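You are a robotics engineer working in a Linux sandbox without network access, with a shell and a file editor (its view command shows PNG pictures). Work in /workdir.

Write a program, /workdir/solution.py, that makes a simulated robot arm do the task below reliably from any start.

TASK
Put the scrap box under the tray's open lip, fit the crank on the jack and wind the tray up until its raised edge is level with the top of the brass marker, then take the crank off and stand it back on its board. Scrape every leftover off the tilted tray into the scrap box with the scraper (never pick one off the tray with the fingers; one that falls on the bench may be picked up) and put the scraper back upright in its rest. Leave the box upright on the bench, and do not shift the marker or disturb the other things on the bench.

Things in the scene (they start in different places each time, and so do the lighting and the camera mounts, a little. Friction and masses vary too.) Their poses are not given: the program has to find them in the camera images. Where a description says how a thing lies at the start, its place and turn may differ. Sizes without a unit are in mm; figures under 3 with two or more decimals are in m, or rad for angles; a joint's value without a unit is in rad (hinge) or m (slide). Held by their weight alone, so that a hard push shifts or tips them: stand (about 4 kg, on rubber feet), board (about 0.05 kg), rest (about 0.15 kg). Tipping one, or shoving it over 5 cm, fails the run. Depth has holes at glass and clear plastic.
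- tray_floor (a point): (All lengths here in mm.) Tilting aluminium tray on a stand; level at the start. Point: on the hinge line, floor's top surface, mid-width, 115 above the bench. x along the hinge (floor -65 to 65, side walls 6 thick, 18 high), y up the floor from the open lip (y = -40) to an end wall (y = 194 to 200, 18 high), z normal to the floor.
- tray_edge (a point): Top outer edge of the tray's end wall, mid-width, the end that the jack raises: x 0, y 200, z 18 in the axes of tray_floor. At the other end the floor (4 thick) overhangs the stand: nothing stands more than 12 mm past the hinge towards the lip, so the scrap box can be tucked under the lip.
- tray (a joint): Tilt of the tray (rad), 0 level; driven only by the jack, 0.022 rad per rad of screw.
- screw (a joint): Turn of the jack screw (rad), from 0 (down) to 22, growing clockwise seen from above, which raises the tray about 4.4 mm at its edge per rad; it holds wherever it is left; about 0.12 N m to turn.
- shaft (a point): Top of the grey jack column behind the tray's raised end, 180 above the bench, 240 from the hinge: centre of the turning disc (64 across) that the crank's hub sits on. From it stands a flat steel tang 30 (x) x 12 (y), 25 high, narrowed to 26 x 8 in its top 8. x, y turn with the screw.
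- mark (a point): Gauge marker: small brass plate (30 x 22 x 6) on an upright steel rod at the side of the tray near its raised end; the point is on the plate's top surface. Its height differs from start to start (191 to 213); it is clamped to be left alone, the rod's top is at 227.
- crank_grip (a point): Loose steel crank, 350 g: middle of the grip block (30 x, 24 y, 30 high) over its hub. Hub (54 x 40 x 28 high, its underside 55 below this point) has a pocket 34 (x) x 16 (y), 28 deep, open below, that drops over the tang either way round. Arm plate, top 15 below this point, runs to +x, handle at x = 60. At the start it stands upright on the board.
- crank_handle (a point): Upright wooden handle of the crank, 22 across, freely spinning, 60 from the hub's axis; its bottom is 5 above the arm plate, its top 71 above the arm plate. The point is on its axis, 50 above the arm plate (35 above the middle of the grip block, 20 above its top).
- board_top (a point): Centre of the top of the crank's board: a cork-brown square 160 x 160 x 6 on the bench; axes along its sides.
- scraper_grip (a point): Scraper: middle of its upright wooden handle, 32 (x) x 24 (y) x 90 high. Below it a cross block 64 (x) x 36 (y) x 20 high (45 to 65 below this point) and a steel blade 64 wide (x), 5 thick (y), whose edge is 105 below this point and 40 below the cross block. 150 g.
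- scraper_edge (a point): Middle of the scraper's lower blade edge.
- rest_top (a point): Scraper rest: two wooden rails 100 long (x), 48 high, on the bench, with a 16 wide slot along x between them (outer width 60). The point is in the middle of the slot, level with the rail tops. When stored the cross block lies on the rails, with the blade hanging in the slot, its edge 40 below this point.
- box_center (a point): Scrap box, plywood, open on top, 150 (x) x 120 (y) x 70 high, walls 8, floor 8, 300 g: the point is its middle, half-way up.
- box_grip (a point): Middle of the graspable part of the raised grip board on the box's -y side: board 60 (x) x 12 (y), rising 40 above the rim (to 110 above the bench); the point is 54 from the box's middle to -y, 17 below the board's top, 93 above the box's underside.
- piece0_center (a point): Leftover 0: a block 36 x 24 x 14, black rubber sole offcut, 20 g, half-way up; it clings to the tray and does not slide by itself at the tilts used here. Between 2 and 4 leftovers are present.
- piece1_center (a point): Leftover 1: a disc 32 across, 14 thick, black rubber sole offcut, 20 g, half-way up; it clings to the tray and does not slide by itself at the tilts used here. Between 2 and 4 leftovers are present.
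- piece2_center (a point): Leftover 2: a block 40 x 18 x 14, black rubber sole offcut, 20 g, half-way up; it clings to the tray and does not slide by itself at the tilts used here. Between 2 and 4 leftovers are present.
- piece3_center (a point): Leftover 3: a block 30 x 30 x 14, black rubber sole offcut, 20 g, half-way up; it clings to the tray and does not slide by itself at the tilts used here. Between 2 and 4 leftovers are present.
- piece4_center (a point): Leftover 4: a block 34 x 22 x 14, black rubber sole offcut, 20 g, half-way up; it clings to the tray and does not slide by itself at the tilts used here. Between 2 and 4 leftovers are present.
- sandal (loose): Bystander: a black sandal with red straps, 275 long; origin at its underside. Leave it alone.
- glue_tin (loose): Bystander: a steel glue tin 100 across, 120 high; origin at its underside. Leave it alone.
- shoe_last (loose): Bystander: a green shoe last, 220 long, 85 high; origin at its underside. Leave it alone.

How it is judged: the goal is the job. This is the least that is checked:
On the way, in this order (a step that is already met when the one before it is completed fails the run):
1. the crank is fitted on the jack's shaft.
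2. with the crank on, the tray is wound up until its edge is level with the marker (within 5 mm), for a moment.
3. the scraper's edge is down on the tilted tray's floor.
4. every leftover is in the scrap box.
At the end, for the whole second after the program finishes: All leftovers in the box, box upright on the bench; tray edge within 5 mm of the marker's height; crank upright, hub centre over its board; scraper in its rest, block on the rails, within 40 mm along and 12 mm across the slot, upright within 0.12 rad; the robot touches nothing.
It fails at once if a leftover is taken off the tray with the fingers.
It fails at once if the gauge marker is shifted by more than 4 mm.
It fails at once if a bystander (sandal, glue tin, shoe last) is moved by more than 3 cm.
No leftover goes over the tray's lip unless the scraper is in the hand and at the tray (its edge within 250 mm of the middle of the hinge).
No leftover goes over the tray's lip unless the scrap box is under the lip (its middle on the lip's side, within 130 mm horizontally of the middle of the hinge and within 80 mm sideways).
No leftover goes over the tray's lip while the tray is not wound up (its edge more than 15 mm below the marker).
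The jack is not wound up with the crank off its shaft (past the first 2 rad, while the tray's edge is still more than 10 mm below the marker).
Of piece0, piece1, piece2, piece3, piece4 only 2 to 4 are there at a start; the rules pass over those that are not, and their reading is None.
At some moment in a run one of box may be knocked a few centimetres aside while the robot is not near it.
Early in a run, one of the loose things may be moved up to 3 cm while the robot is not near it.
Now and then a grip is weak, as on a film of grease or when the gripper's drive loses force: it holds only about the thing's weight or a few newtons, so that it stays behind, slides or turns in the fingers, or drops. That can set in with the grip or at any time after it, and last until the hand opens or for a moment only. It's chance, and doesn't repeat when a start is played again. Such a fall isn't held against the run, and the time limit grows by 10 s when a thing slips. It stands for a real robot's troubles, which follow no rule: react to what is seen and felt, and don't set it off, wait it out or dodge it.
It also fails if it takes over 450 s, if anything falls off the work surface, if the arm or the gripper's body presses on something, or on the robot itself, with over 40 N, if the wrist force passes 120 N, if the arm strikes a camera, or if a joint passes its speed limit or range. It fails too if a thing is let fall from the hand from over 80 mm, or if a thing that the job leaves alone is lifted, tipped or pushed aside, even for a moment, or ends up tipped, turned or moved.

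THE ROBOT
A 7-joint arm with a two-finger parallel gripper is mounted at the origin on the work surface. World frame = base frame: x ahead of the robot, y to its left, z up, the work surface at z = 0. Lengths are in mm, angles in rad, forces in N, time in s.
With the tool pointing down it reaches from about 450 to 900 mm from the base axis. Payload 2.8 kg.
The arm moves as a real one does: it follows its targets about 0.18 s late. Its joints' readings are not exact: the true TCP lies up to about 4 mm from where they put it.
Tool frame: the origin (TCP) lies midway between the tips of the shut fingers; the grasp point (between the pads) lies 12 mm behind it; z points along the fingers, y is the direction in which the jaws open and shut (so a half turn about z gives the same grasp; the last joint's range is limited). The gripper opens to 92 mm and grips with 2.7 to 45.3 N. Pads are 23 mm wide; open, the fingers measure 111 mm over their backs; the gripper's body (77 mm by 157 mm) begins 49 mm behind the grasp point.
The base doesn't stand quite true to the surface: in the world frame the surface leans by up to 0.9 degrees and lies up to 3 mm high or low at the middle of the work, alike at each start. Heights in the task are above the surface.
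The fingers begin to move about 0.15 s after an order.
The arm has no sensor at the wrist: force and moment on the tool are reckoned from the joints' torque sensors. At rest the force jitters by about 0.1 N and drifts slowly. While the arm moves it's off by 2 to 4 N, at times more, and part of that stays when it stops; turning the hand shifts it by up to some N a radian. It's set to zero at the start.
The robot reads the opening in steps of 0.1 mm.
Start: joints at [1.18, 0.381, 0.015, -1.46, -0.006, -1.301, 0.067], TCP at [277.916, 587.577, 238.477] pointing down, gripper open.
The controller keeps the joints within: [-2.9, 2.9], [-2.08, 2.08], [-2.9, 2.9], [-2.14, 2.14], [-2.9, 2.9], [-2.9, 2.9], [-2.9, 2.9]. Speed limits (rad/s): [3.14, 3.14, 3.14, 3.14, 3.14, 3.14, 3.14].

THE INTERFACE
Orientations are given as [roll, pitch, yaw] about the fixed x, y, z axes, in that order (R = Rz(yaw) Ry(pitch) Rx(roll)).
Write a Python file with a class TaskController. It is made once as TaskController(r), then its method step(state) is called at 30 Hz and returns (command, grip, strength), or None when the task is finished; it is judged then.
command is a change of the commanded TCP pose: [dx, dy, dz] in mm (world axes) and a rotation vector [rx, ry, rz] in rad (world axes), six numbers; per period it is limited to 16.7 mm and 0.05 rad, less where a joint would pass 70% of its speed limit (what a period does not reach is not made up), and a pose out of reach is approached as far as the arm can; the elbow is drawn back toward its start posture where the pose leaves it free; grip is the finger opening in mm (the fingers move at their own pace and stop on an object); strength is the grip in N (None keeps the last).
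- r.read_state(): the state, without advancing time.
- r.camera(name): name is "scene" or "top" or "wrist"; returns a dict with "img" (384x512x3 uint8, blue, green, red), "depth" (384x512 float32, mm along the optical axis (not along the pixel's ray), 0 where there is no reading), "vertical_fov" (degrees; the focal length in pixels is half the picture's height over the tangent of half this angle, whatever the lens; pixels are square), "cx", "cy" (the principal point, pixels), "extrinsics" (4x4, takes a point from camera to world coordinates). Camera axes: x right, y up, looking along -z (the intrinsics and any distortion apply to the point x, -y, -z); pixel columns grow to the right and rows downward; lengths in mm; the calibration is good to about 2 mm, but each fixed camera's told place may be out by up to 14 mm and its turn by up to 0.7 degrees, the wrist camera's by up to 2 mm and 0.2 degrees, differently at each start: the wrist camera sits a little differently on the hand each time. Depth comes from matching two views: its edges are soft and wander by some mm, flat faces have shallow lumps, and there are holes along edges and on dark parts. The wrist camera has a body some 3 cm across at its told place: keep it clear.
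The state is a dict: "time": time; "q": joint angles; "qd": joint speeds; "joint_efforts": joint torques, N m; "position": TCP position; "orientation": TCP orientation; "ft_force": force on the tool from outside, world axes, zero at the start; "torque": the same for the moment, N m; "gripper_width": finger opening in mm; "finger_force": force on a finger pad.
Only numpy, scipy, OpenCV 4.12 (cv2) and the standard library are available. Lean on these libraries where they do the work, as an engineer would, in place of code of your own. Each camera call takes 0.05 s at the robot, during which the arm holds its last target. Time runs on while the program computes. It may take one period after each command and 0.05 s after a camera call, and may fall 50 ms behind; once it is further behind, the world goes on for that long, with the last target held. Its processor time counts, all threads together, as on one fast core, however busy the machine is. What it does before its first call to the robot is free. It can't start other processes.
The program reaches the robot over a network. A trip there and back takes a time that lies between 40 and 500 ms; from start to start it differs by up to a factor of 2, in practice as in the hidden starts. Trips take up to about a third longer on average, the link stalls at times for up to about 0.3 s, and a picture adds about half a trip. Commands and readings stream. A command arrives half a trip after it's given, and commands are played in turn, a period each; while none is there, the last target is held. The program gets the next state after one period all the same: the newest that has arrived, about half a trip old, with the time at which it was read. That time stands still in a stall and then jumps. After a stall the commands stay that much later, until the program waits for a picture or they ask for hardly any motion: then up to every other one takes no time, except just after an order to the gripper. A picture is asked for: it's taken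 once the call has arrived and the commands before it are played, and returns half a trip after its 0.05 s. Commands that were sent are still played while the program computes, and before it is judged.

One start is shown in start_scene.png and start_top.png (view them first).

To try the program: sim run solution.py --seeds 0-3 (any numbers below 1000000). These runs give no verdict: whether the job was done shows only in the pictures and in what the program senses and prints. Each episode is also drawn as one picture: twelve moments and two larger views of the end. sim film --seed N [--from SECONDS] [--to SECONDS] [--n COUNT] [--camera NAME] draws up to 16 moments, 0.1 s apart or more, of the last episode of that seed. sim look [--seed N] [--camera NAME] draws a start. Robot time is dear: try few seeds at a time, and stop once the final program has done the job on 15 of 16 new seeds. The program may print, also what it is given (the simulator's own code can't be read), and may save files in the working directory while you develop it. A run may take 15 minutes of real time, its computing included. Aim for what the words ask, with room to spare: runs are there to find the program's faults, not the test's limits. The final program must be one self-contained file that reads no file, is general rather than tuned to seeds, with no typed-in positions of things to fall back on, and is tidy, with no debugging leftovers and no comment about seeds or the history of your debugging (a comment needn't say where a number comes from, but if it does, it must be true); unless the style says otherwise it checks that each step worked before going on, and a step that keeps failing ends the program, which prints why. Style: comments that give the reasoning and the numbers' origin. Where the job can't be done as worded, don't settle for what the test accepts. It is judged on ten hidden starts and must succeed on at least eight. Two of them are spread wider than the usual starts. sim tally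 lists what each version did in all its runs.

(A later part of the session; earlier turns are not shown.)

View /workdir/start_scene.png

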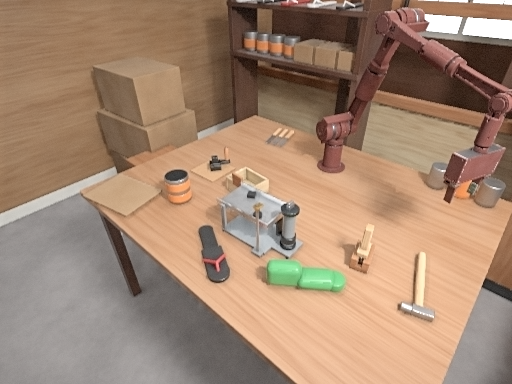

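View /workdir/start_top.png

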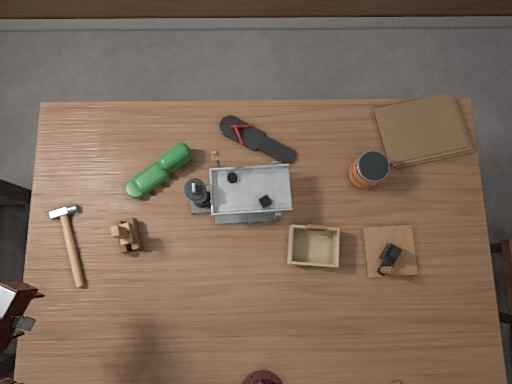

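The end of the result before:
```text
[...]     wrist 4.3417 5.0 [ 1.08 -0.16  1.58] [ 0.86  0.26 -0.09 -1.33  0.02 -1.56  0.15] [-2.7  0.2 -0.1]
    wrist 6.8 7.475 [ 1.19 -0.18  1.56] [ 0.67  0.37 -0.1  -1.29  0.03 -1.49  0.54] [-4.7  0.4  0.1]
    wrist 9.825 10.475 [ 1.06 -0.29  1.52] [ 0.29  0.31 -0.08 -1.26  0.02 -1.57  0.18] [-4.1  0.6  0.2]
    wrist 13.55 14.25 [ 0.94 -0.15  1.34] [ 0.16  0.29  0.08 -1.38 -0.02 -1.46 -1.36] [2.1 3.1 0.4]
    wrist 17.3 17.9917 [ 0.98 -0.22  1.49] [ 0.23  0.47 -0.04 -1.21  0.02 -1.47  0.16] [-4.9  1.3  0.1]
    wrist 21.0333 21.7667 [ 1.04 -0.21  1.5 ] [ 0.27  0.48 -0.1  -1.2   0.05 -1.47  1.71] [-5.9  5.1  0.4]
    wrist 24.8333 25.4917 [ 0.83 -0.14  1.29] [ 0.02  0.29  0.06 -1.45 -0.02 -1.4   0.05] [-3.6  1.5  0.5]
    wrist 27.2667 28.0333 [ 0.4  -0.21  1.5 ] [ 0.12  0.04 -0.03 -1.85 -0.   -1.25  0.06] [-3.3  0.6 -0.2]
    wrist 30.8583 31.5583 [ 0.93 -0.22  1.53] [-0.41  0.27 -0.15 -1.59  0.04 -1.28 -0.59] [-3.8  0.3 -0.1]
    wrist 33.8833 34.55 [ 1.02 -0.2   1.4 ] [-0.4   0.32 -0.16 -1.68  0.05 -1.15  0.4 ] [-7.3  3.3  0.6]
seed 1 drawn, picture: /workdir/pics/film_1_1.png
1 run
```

```bash
cd /workdir; cat > dev/v1.py <<'E'
import pickle,numpy as np,cv2
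from scipy.spatial.transform import Rotation as Rot
np.set_printoptions(precision=3,suppress=True,linewidth=160)
log,pics=pickle.load(open('data/ex1_0.pkl','rb'))
ims=[]
for n,c,st in pics:
    E=np.array(c['extrinsics']); T=np.eye(4); T[:3,:3]=Rot.from_euler('xyz',st['orientation']).as_matrix(); T[:3,3]=st['position']
    print(n,{k:v for k,v in c.items() if k not in('img','depth','extrinsics')})
    print((np.linalg.inv(T)@E if n=='wrist' else E)[:3].ravel())
    d=c['depth']; lo,hi=(50,550) if n=='wrist' else (np.percentile(d[d>0],1),np.percentile(d,70))
    dv=cv2.applyColorMap(np.clip((d-lo)/(hi-lo)*255,0,255).astype(np.uint8),cv2.COLORMAP_TURBO); dv[d==0]=0
    ims.append(np.hstack([c['img'],dv]))
cv2.imwrite('m.png',np.vstack([np.hstack([ims[i],ims[i+1]]) for i in (0,3,5)]))
cv2.imwrite('m2.png',np.vstack([np.hstack([ims[i],ims[i+1]]) for i in (7,9,11)]))
for st,p,r in log[:130:3]: print(round(st['time'],3),st['position'],p,st['ft_force'])
E
python3 dev/v1.py
```

View /workdir/m.png

View /workdir/m2.png

```text
top {'vertical_fov': 51.49298323395117, 'cx': 256.8304739088421, 'cy': 188.67517916535405}
[   0.014    0.982   -0.189  366.738   -1.       0.016    0.009   16.884    0.012    0.189    0.982 1256.604]
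scene {'vertical_fov': 62.705825404066815, 'cx': 256.4176949285177, 'cy': 194.8977120318672}
[  -0.703   -0.443    0.556 1243.114    0.711   -0.425    0.56   640.061   -0.012    0.789    0.614  819.548]
wrist {'vertical_fov': 64.53986025829019, 'cx': 260.0665943487654, 'cy': 185.9074735777673}
[  -0.001    0.966    0.259   67.649    1.       0.001   -0.      20.268   -0.001    0.259   -0.966 -143.184]
wrist {'vertical_fov': 64.53986025829019, 'cx': 260.0665943487654, 'cy': 185.9074735777673}
[  -0.001    0.966    0.258   67.766    1.       0.001   -0.      20.209   -0.001    0.258   -0.966 -143.589]
wrist {'vertical_fov': 64.53986025829019, 'cx': 260.0665943487654, 'cy': 185.9074735777673}
[  -0.       0.966    0.259   67.71     1.       0.001   -0.      19.65    -0.001    0.259   -0.966 -143.24 ]
wrist {'vertical_fov': 64.53986025829019, 'cx': 260.0665943487654, 'cy': 185.9074735777673}
[  -0.001    0.966    0.259   67.939    1.       0.001   -0.      20.037   -0.001    0.259   -0.966 -143.174]
wrist {'vertical_fov': 64.53986025829019, 'cx': 260.0665943487654, 'cy': 185.9074735777673}
[  -0.001    0.966    0.259   67.638    1.       0.001    0.      20.054   -0.       0.259   -0.966 -142.959]
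wrist {'vertical_fov': 64.53986025829019, 'cx': 260.0665943487654, 'cy': 185.9074735777673}
[  -0.001    0.966    0.259   67.785    1.       0.001   -0.      20.281   -0.001    0.259   -0.966 -143.188]
wrist {'vertical_fov': 64.53986025829019, 'cx': 260.0665943487654, 'cy': 185.9074735777673}
[  -0.001    0.966    0.259   67.596    1.       0.001   -0.      20.212   -0.001    0.259   -0.966 -143.234]
wrist {'vertical_fov': 64.53986025829019, 'cx': 260.0665943487654, 'cy': 185.9074735777673}
[  -0.001    0.966    0.259   67.179    1.       0.001   -0.      20.244   -0.001    0.259   -0.966 -142.961]
wrist {'vertical_fov': 64.53986025829019, 'cx': 260.0665943487654, 'cy': 185.9074735777673}
[  -0.001    0.966    0.258   67.92     1.       0.001   -0.      20.277   -0.001    0.258   -0.966 -143.188]
wrist {'vertical_fov': 64.53986025829019, 'cx': 260.0665943487654, 'cy': 185.9074735777673}
[  -0.001    0.966    0.259   67.896    1.       0.001   -0.001   20.326   -0.001    0.259   -0.966 -143.311]
wrist {'vertical_fov': 64.53986025829019, 'cx': 260.0665943487654, 'cy': 185.9074735777673}
[  -0.001    0.966    0.259   67.705    1.       0.001   -0.001   20.21    -0.001    0.259   -0.966 -142.789]
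0.0 [276.884 587.744 237.031] [276.884 587.744 237.031] [0. 0. 0.]
1.817 [276.887 587.742 237.05 ] [278.829 585.636 238.637] [-0.148  0.086  0.074]
1.942 [276.893 587.744 237.045] [284.323 579.677 243.174] [-0.102  0.082  0.161]
2.025 [276.897 587.749 237.057] [292.86  570.418 250.225] [-0.118  0.103  0.171]
2.125 [276.888 587.742 237.049] [303.934 558.409 259.37 ] [-0.118  0.06   0.147]
2.25 [276.876 587.73  237.113] [317.036 544.2   270.19 ] [-0.033  0.326 -0.002]
2.35 [276.932 586.808 238.327] [331.659 528.341 282.267] [ 0.142  1.217 -1.082]
2.408 [277.291 585.635 239.888] [347.297 511.382 295.182] [-0.293  2.67  -1.382]
2.492 [281.461 581.517 243.19 ] [363.442 493.872 308.515] [-1.364  2.452 -1.322]
2.642 [295.226 567.722 253.383] [379.587 476.363 321.849] [-0.924  1.873 -0.538]
2.733 [306.057 556.091 261.578] [395.225 459.404 334.764] [-1.977  2.061 -1.933]
2.85 [322.163 539.431 274.587] [409.849 443.544 346.841] [-1.083  1.01  -0.411]
2.95 [337.264 523.593 287.046] [422.951 429.335 357.661] [-2.195  1.158 -0.021]
3.05 [353.05  506.784 300.06 ] [434.024 417.326 366.806] [-0.583  1.247 -0.659]
3.142 [367.763 490.991 312.209] [442.561 408.067 373.857] [-0.98   2.682 -0.816]
3.242 [383.64  473.825 325.305] [448.056 402.108 378.394] [-1.381  1.423 -2.203]
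3.325 [396.571 459.822 335.861] [450. 400. 380.] [-2.155  1.485 -0.466]
3.442 [414.14  440.812 349.572] [450. 400. 380.] [-2.569  0.313  0.054]
3.55 [427.176 426.392 360.321] [450. 400. 380.] [-0.703  1.841 -1.348]
3.633 [434.675 418.065 366.982] [450. 400. 380.] [-2.103  0.161 -1.451]
3.75 [443.479 408.342 374.646] [450. 400. 380.] [-1.868  1.499 -1.773]
3.833 [447.58  403.758 378.234] [450. 400. 380.] [-2.822  1.616 -1.843]
3.933 [450.317 400.402 380.328] [450. 400. 380.] [-1.671  1.054  0.424]
4.042 [450.721 399.945 380.968] [450. 400. 380.] [-2.821  1.283 -0.3  ]
4.142 [450.798 400.035 381.289] [450. 400. 380.] [-2.636  1.293 -0.74 ]
4.242 [450.929 400.197 381.661] [450. 400. 380.] [-2.58   0.912 -0.98 ]
4.342 [451.087 400.333 382.027] [450. 400. 380.] [-3.199  1.053 -1.148]
5.108 [451.043 399.82  381.519] [454.727 396.992 377.852] [-2.59   0.356  0.09 ]
5.2 [451.019 399.81  381.481] [467.188 389.063 372.187] [-2.521  0.503  0.208]
5.3 [451.013 399.814 381.467] [484.805 377.852 364.18 ] [-2.526  0.546  0.252]
5.4 [450.994 399.814 381.456] [505. 365. 355.] [-2.51   0.528  0.351]
5.508 [450.992 399.81  381.442] [525.195 352.148 345.82 ] [-2.553  0.558  0.301]
5.6 [451.614 400.056 381.377] [542.813 340.938 337.813] [-5.28   2.114  0.412]
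5.708 [457.396 396.066 378.972] [555.273 333.008 332.148] [-3.508  0.38   0.536]
5.808 [468.061 388.571 372.832] [560. 330. 330.] [-3.807 -0.029 -0.072]
5.908 [483.571 378.312 365.042] [560. 330. 330.] [-3.71   1.944  0.828]
5.992 [499.279 368.464 357.899] [560. 330. 330.] [-4.932  0.6    1.202]
6.083 [517.031 357.043 349.771] [560. 330. 330.] [-4.046  0.666  1.355]
6.217 [540.776 340.656 339.174] [560. 330. 330.] [-4.879  1.19   0.82 ]
6.317 [552.692 332.015 333.755] [560. 330. 330.] [-5.41   1.628  0.344]
6.367 [555.957 329.956 332.255] [560. 330. 330.] [-5.214  0.286 -0.455]
6.508 [560.248 327.907 331.595] [560. 330. 330.] [-4.325  0.407  0.036]
6.617 [560.649 329.036 331.479] [560. 330. 330.] [-4.066  0.608 -0.013]
6.7 [560.74  329.831 331.198] [560. 330. 330.] [-4.435  0.319  0.57 ]
```

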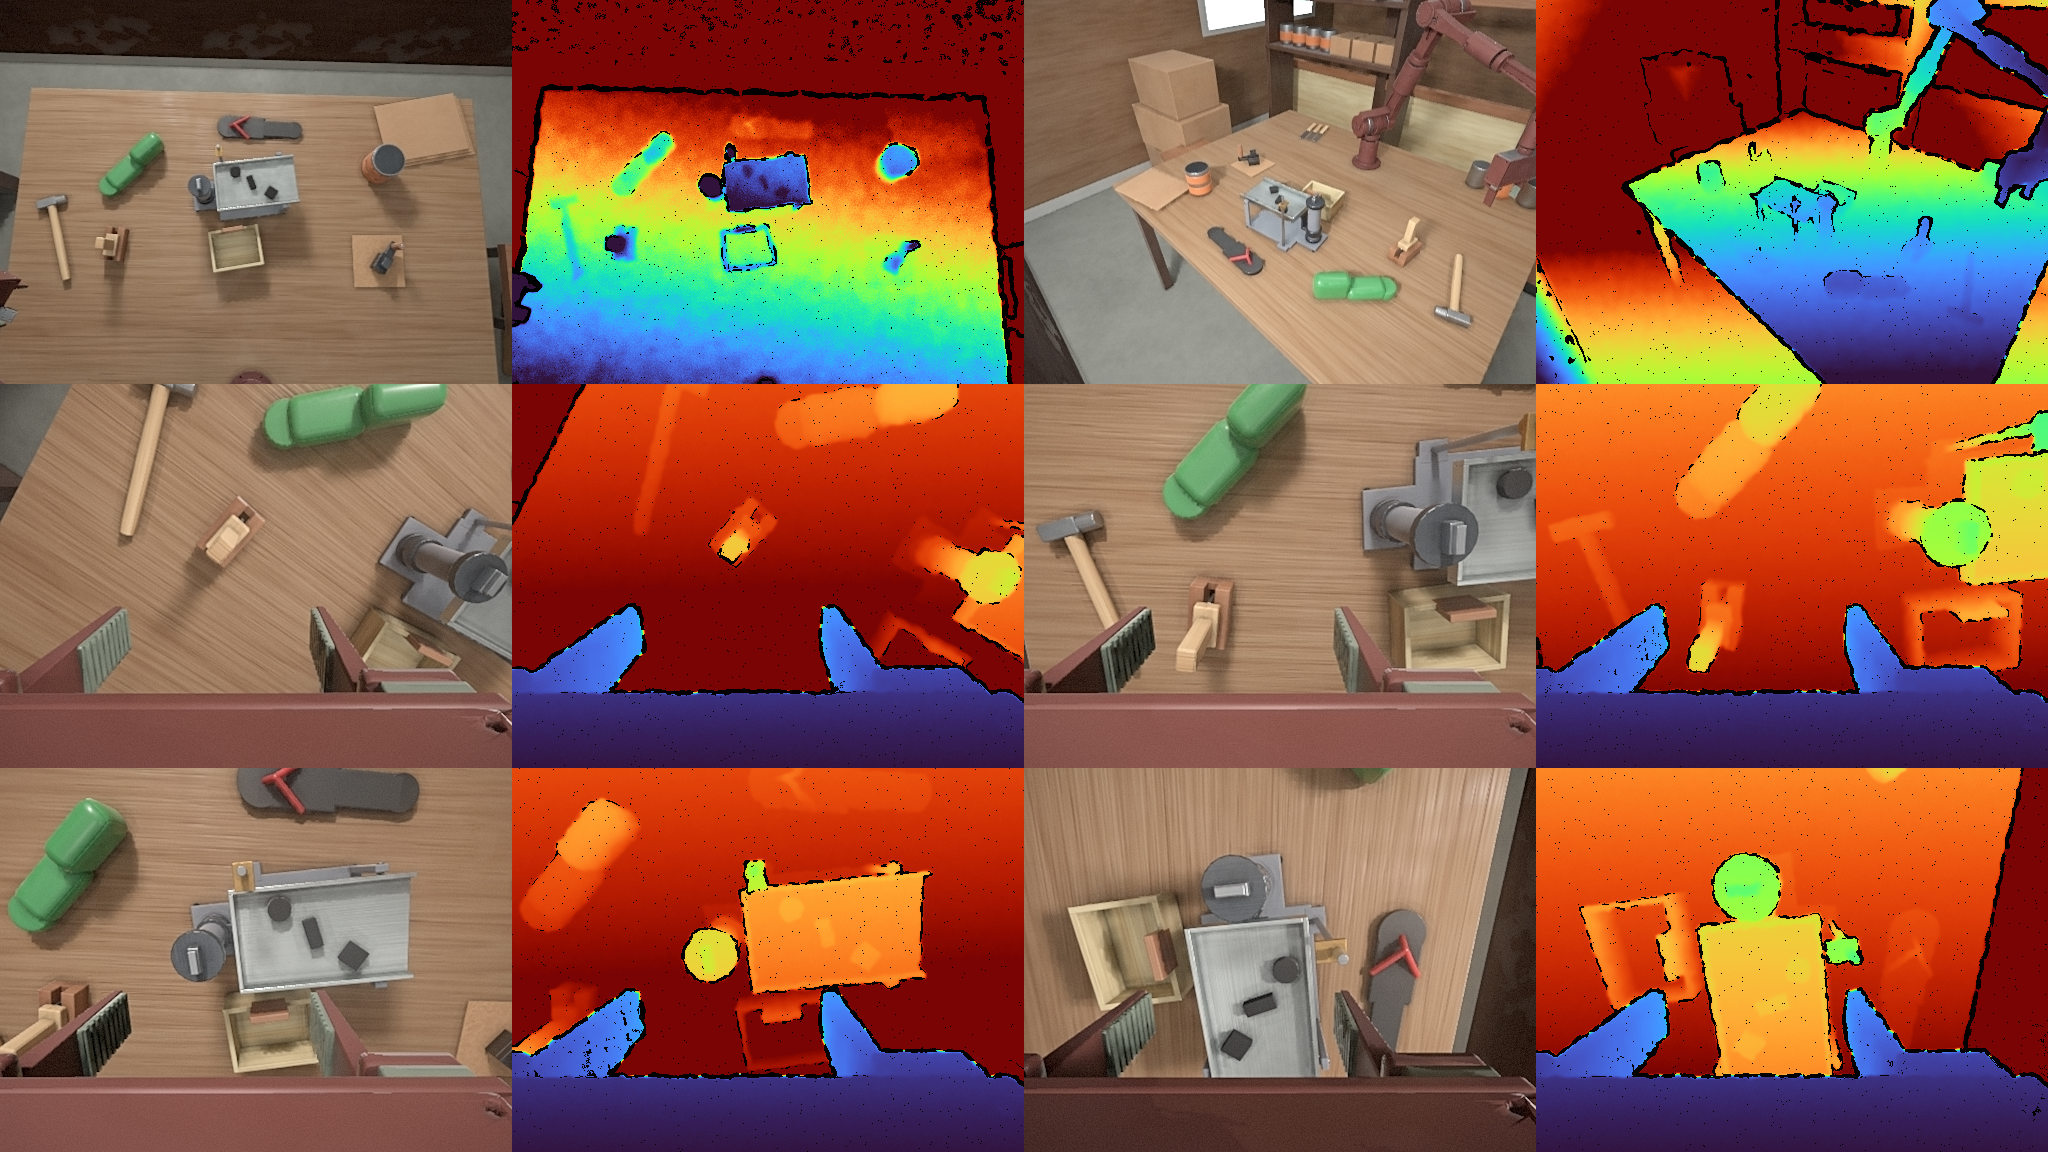

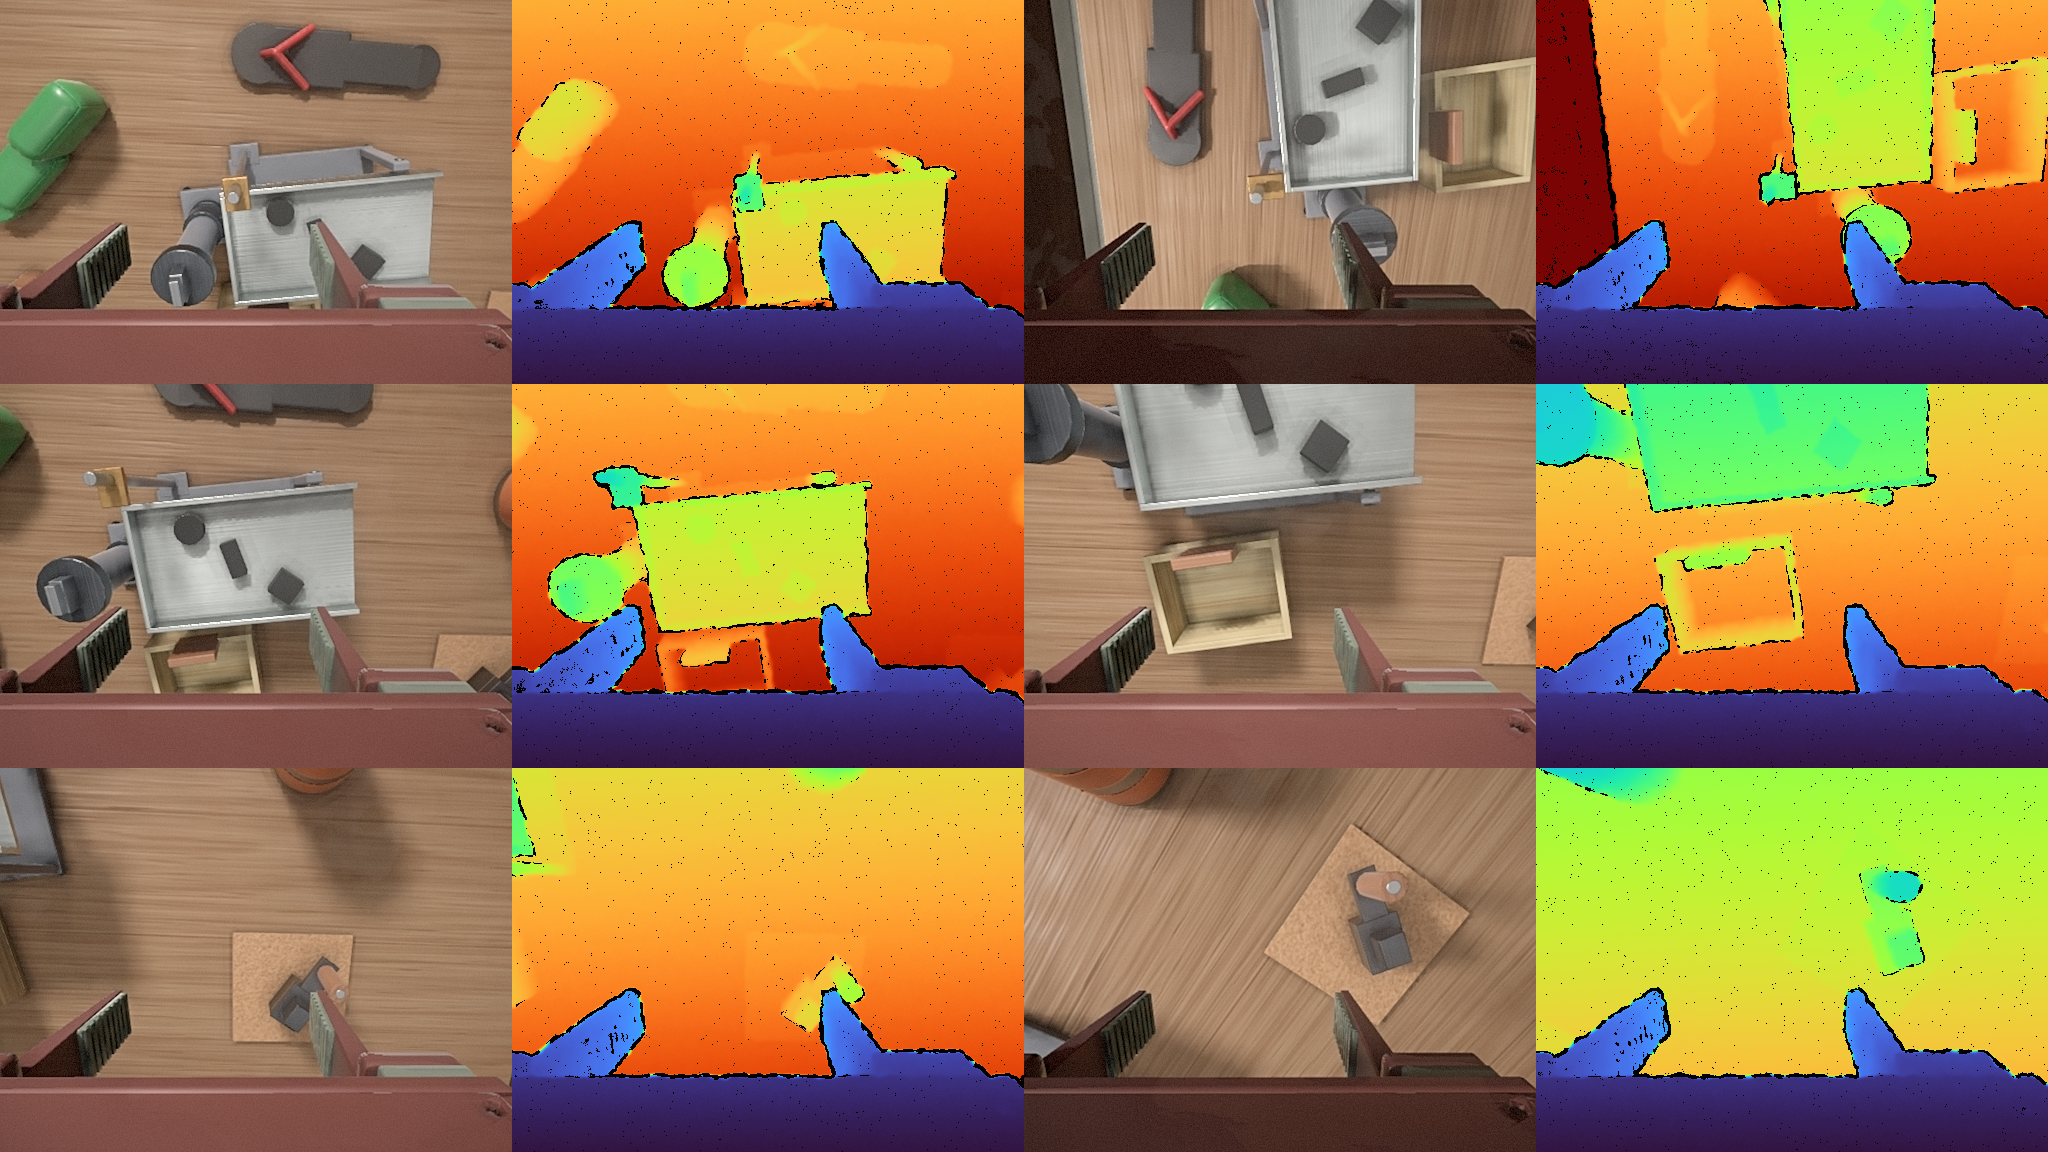

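```bash
cd /workdir; cat > dev/v2.py <<'E'
import pickle,numpy as np,cv2
np.set_printoptions(precision=3,suppress=True,linewidth=160)
log,pics=pickle.load(open('data/ex1_0.pkl','rb'))
def cloud(c):
    f=192/np.tan(np.radians(c['vertical_fov'])/2); v,u=np.mgrid[:384,:512]; d=c['depth']
    P=np.stack([(u-c['cx'])/f*d,-(v-c['cy'])/f*d,-d],-1); E=np.array(c['extrinsics'])
    return P@E[:3,:3].T+E[:3,3]
outs=[]
for i,(n,c,st) in enumerate(pics):
    P=cloud(c); ok=c['depth']>0; Q=P[ok]; m=(abs(Q[:,2])<25)&(Q[:,0]>100)&(Q[:,0]<950)&(abs(Q[:,1])<600)
    for t in (8,4,3,3):
        A=np.c_[Q[:,0]-600,Q[:,1],np.ones(len(Q))]; k=np.linalg.lstsq(A[m],Q[m,2],rcond=None)[0]; h=Q[:,2]-A@k; m=abs(h)<t*(1 if n=='wrist' else 3)
    H=P[...,2]-(k[0]*(P[...,0]-600)+k[1]*P[...,1]+k[2])
    s=''
    for z in (115,180,205):
        mm=ok&(abs(H-z)<4)
        if mm.sum()>50: s+=' z%d: %.1f sd %.1f xy %s'%(z,np.median(H[mm]),H[mm].std(),np.median(P[mm][:,:2],0))
    print(i,n,k*[1000,1000,1],round(h[m].std(),2),s)
    if i in (0,):
        dv=cv2.applyColorMap(np.clip((H+10)/230*255,0,255).astype(np.uint8),cv2.COLORMAP_TURBO); dv[~ok]=0
        cv2.imwrite('m.png',cv2.resize(np.vstack([c['img'][110:310,40:460],dv[110:310,40:460]]),None,fx=3.5,fy=3.5,interpolation=cv2.INTER_NEAREST))
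    if i in (9,12,10):
        dv=cv2.applyColorMap(np.clip((H%50)/50*255,0,255).astype(np.uint8),cv2.COLORMAP_TURBO); dv[~ok]=0
        x,y={9:(20,70),12:(250,50),10:(110,120)}[i]
        outs.append(cv2.resize(np.vstack([c['img'][y:y+190,x:x+200],dv[y:y+190,x:x+200]]),None,fx=3.4,fy=3.4,interpolation=cv2.INTER_CUBIC))
cv2.imwrite('m2.png',np.hstack(outs))
E
python3 dev/v2.py
```

View /workdir/m.png

View /workdir/m2.png

```text
0 top [ 3.247 19.174 -2.247] 3.43  z115: 115.1 sd 2.1 xy [610.445   8.925] z180: 180.0 sd 2.1 xy [578.449 160.883]
1 scene [  7.376  12.43  -10.771] 3.19  z115: 115.5 sd 2.2 xy [597.611 -67.361] z180: 179.8 sd 2.2 xy [  283.239 -1471.651] z205: 205.1 sd 2.3 xy [   51.314 -1855.82 ]
2 wrist [6.342 5.    0.721] 0.84  z115: 114.9 sd 2.2 xy [423.694 430.476]
3 wrist [ 4.519  5.116 -0.541] 1.05  z115: 115.5 sd 1.2 xy [566.679  46.463] z180: 180.5 sd 1.4 xy [585.048 161.588] z205: 204.4 sd 1.5 xy [590.17  152.468]
4 wrist [ 3.674  4.876 -0.913] 0.98  z115: 115.6 sd 1.1 xy [597.027  56.367] z180: 180.4 sd 1.2 xy [593.548 160.904] z205: 204.7 sd 1.5 xy [591.59  153.857]
5 wrist [ 1.929  5.782 -2.045] 1.05  z115: 115.5 sd 1.0 xy [614.976 -12.198] z180: 180.5 sd 1.2 xy [596.851 145.982] z205: 204.4 sd 1.7 xy [596.76  149.363]
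6 wrist [ 1.805  5.99  -2.189] 0.98  z115: 115.4 sd 1.0 xy [610.906  16.935] z180: 180.5 sd 1.1 xy [594.6   155.581] z205: 204.9 sd 1.7 xy [594.922 151.23 ]
7 wrist [ 1.736  5.321 -2.09 ] 0.94  z115: 115.5 sd 0.9 xy [618.041 -15.993] z180: 180.4 sd 1.2 xy [601.43  145.267] z205: 204.6 sd 1.7 xy [598.59 150.71]
8 wrist [ 2.415  5.131 -2.074] 0.95  z115: 115.6 sd 1.0 xy [610.717  15.449] z180: 180.5 sd 1.3 xy [587.501 136.355] z205: 204.6 sd 1.9 xy [589.911 148.719]
9 wrist [ 0.95   7.184 -2.513] 0.94  z115: 115.5 sd 0.9 xy [616.621 -10.522] z180: 180.4 sd 1.2 xy [601.544 141.537] z205: 204.9 sd 1.6 xy [596.117 148.633]
10 wrist [ 1.003  7.928 -2.324] 0.88  z115: 115.5 sd 0.9 xy [592.137  -0.111] z180: 180.5 sd 1.2 xy [586.957 134.89 ]
11 wrist [-0.241  8.665 -3.236] 0.87  z115: 115.7 sd 1.6 xy [ 571.586 -130.687]
12 wrist [-0.109  8.504 -3.196] 0.79  z115: 117.0 sd 1.8 xy [ 436.371 -431.261] z180: 180.4 sd 2.4 xy [ 486.74 -307.  ] z205: 205.0 sd 2.3 xy [ 517.081 -310.772]
```

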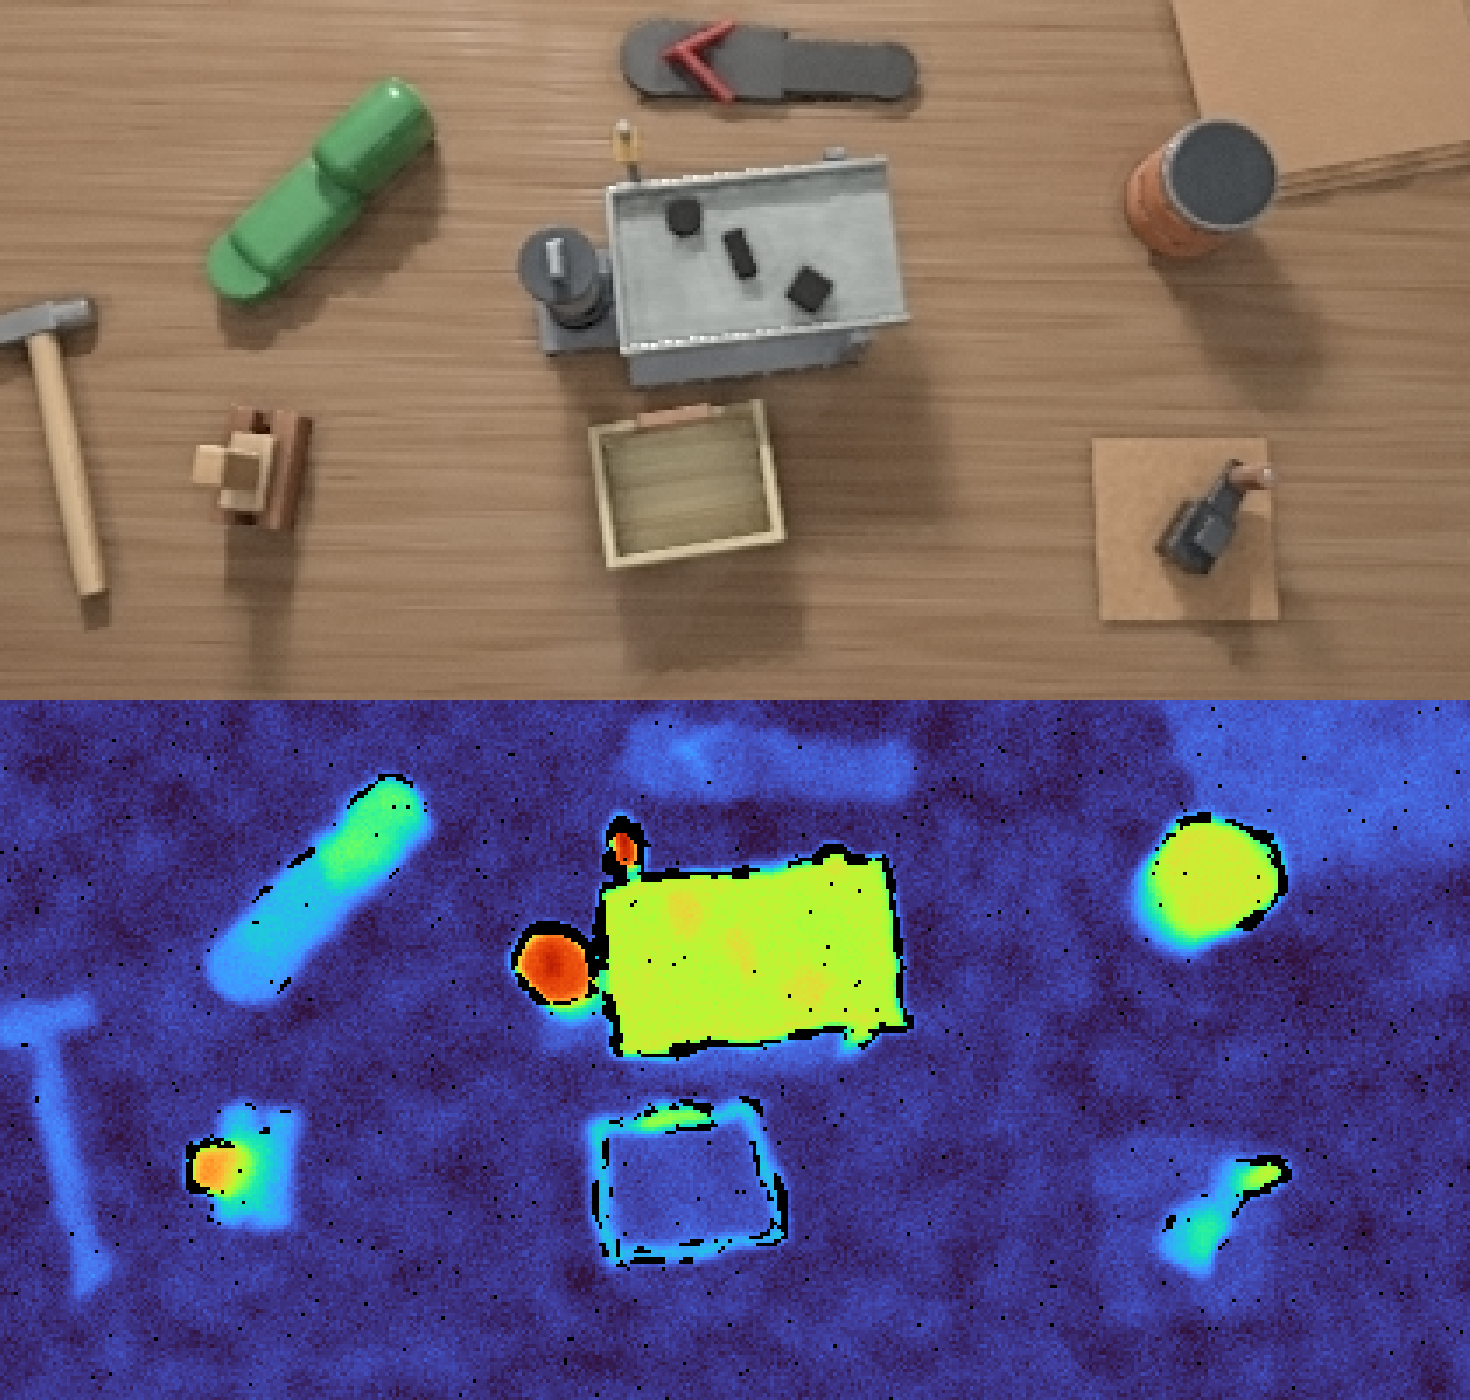

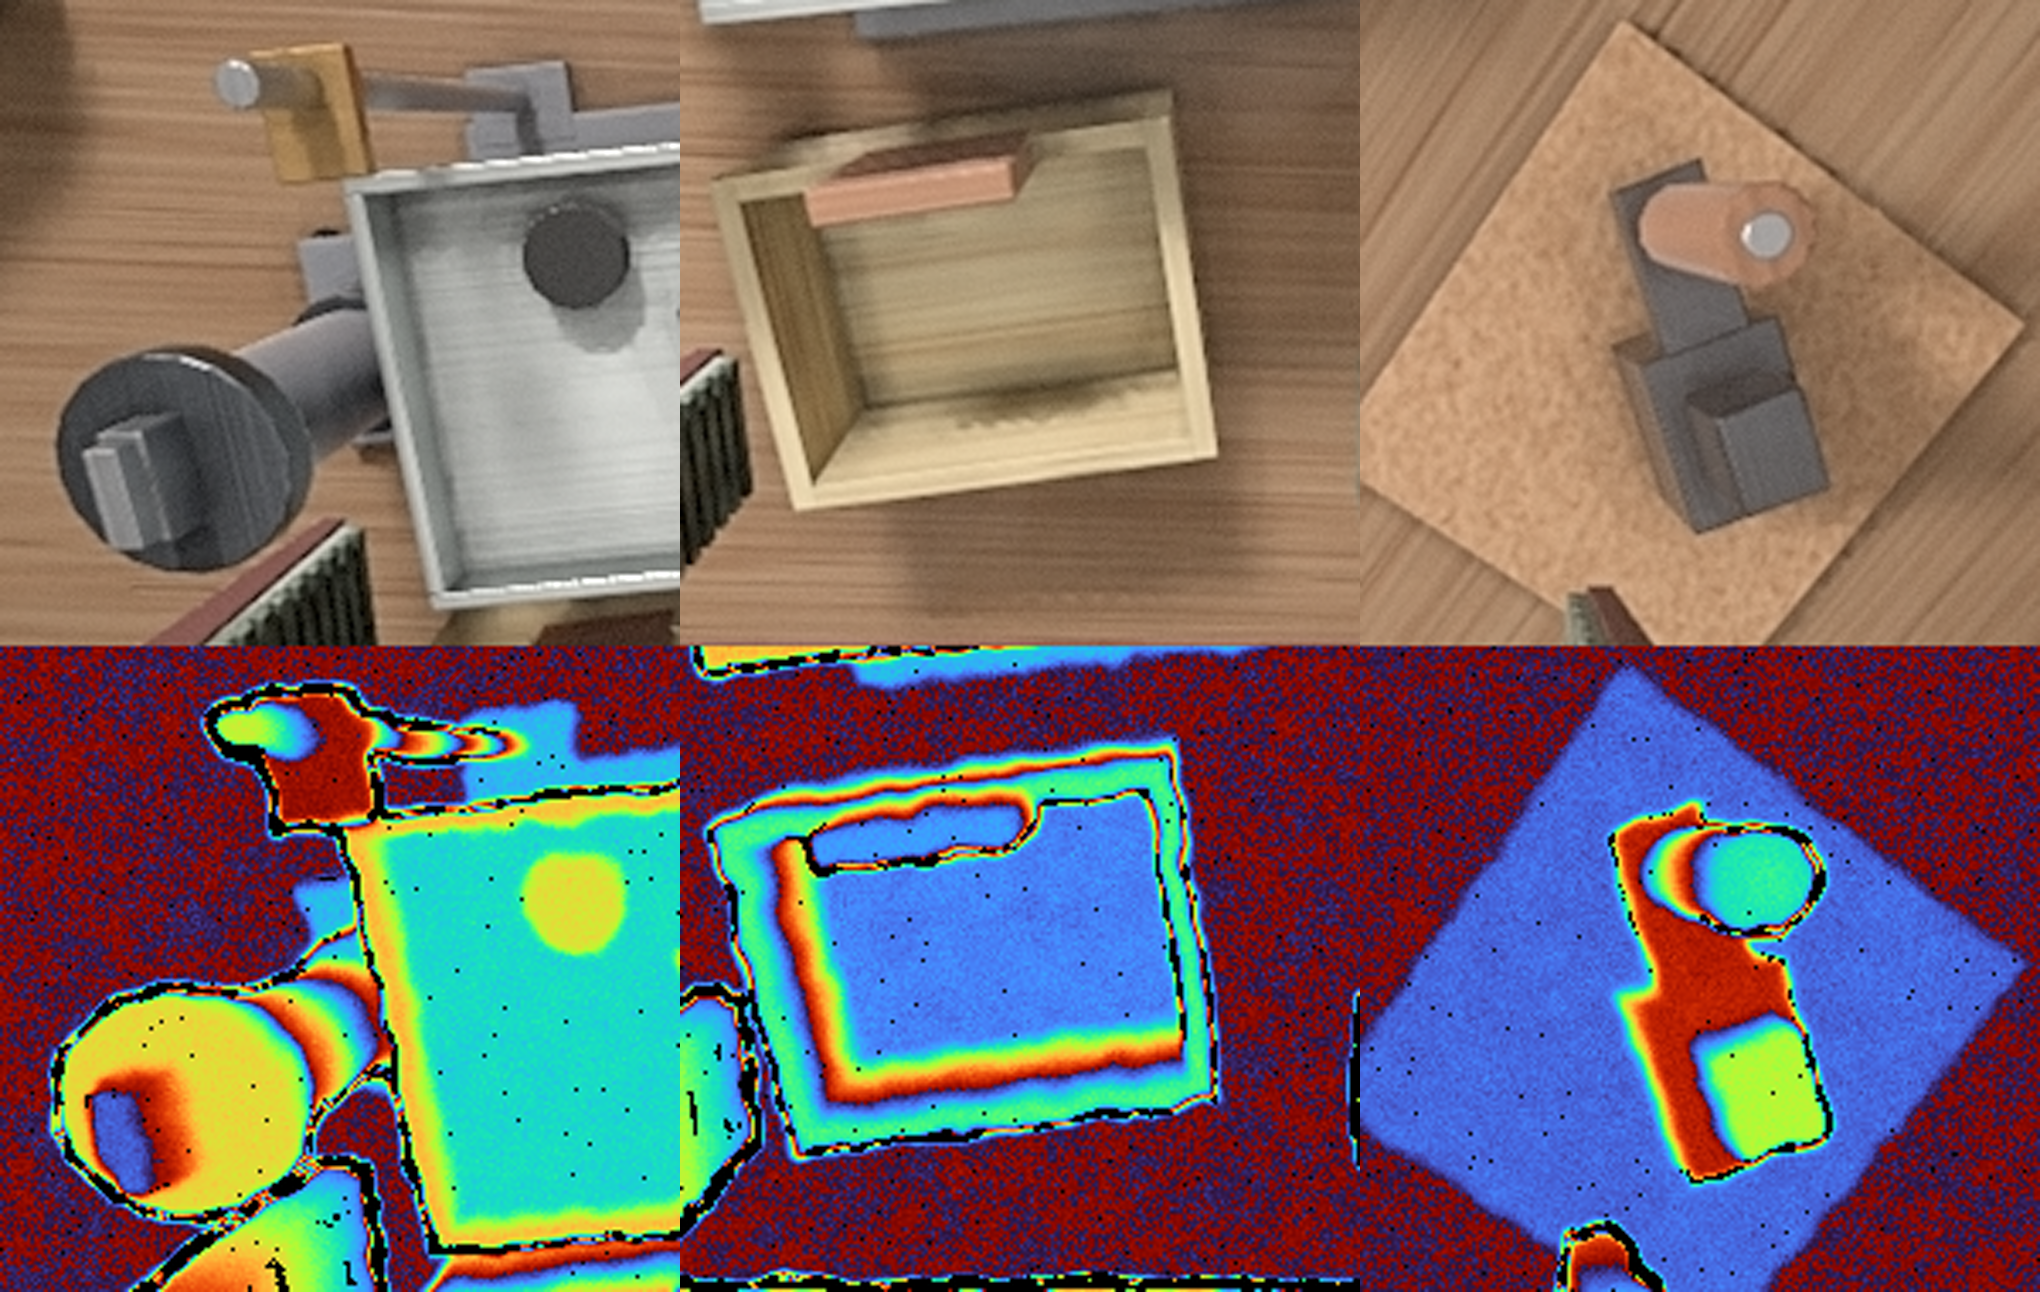

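```bash
cd /workdir; cat > dev/k.py <<'E'
import pickle,numpy as np,cv2
from scipy.spatial.transform import Rotation as Rot
from scipy.optimize import least_squares
np.set_printoptions(precision=3,suppress=True,linewidth=160)
log,pics=pickle.load(open('data/ex1_0.pkl','rb'))
S=[l[0] for l in log[::8]]
def fk(q,a):
    R=np.eye(3);p=np.zeros(3)
    ax=[(0,0,1),(0,1,0),(0,0,1),(0,-1,0),(0,0,1),(0,-1,0),(0,0,1)]
    off=[(0,0,0),(a[0],a[8],a[1]),(0,0,0),(a[2],0,a[3]),(0,0,0),(a[4],0,a[5]),(0,0,0)]
    for i in range(7):
        p=p+R@np.array(off[i]); R=R@Rot.from_rotvec(np.array(ax[i])*q[i]).as_matrix()
    return p+R@np.array([a[6],0,a[7]]),R
r=least_squares(lambda a:np.concatenate([fk(s['q'],a)[0]-s['position'] for s in S]),[0,300,0,400,0,400,0,250,0])
print(r.x,np.std(r.fun))
for s in S[::20]: print((Rot.from_matrix(fk(s['q'],r.x)[1]).inv()*Rot.from_euler('xyz',s['orientation'])).as_rotvec())
n,c,st=pics[4]
f=192/np.tan(np.radians(c['vertical_fov'])/2); v,u=np.mgrid[:384,:512]; d=c['depth']
P=np.stack([(u-c['cx'])/f*d,-(v-c['cy'])/f*d,-d],-1); E=np.array(c['extrinsics']); P=P@E[:3,:3].T+E[:3,3]
P=(P-st['position'])@Rot.from_euler('xyz',st['orientation']).as_matrix(); Q=P[(d>0)&(d<170)]
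im=np.zeros((700,1500,3),np.uint8)
for x,y,z in Q:
    try: im[int((z+130)*5),int((y+100)*5)]=(255,255,255); im[int((z+130)*5),int(1200+x*5)]=(0,255,255)
    except: pass
for k in range(0,1500,50): im[:,k,2]=120
for k in range(0,700,50): im[k,:,2]=120
cv2.imwrite('m.png',im)
E
python3 dev/k.py
```

View /workdir/m.png

View /workdir/pics/film_1_1.png

```text
[   1.49  1105.238   -1.347  468.141   27.844  488.655    1.395 1142.456  -38.27 ] 4.932367137172626
[-0.     0.     3.142]
[ 0.    -0.     3.142]
[ 0.    -0.     3.142]
[0.    0.    3.142]
[0.    0.    3.142]
```

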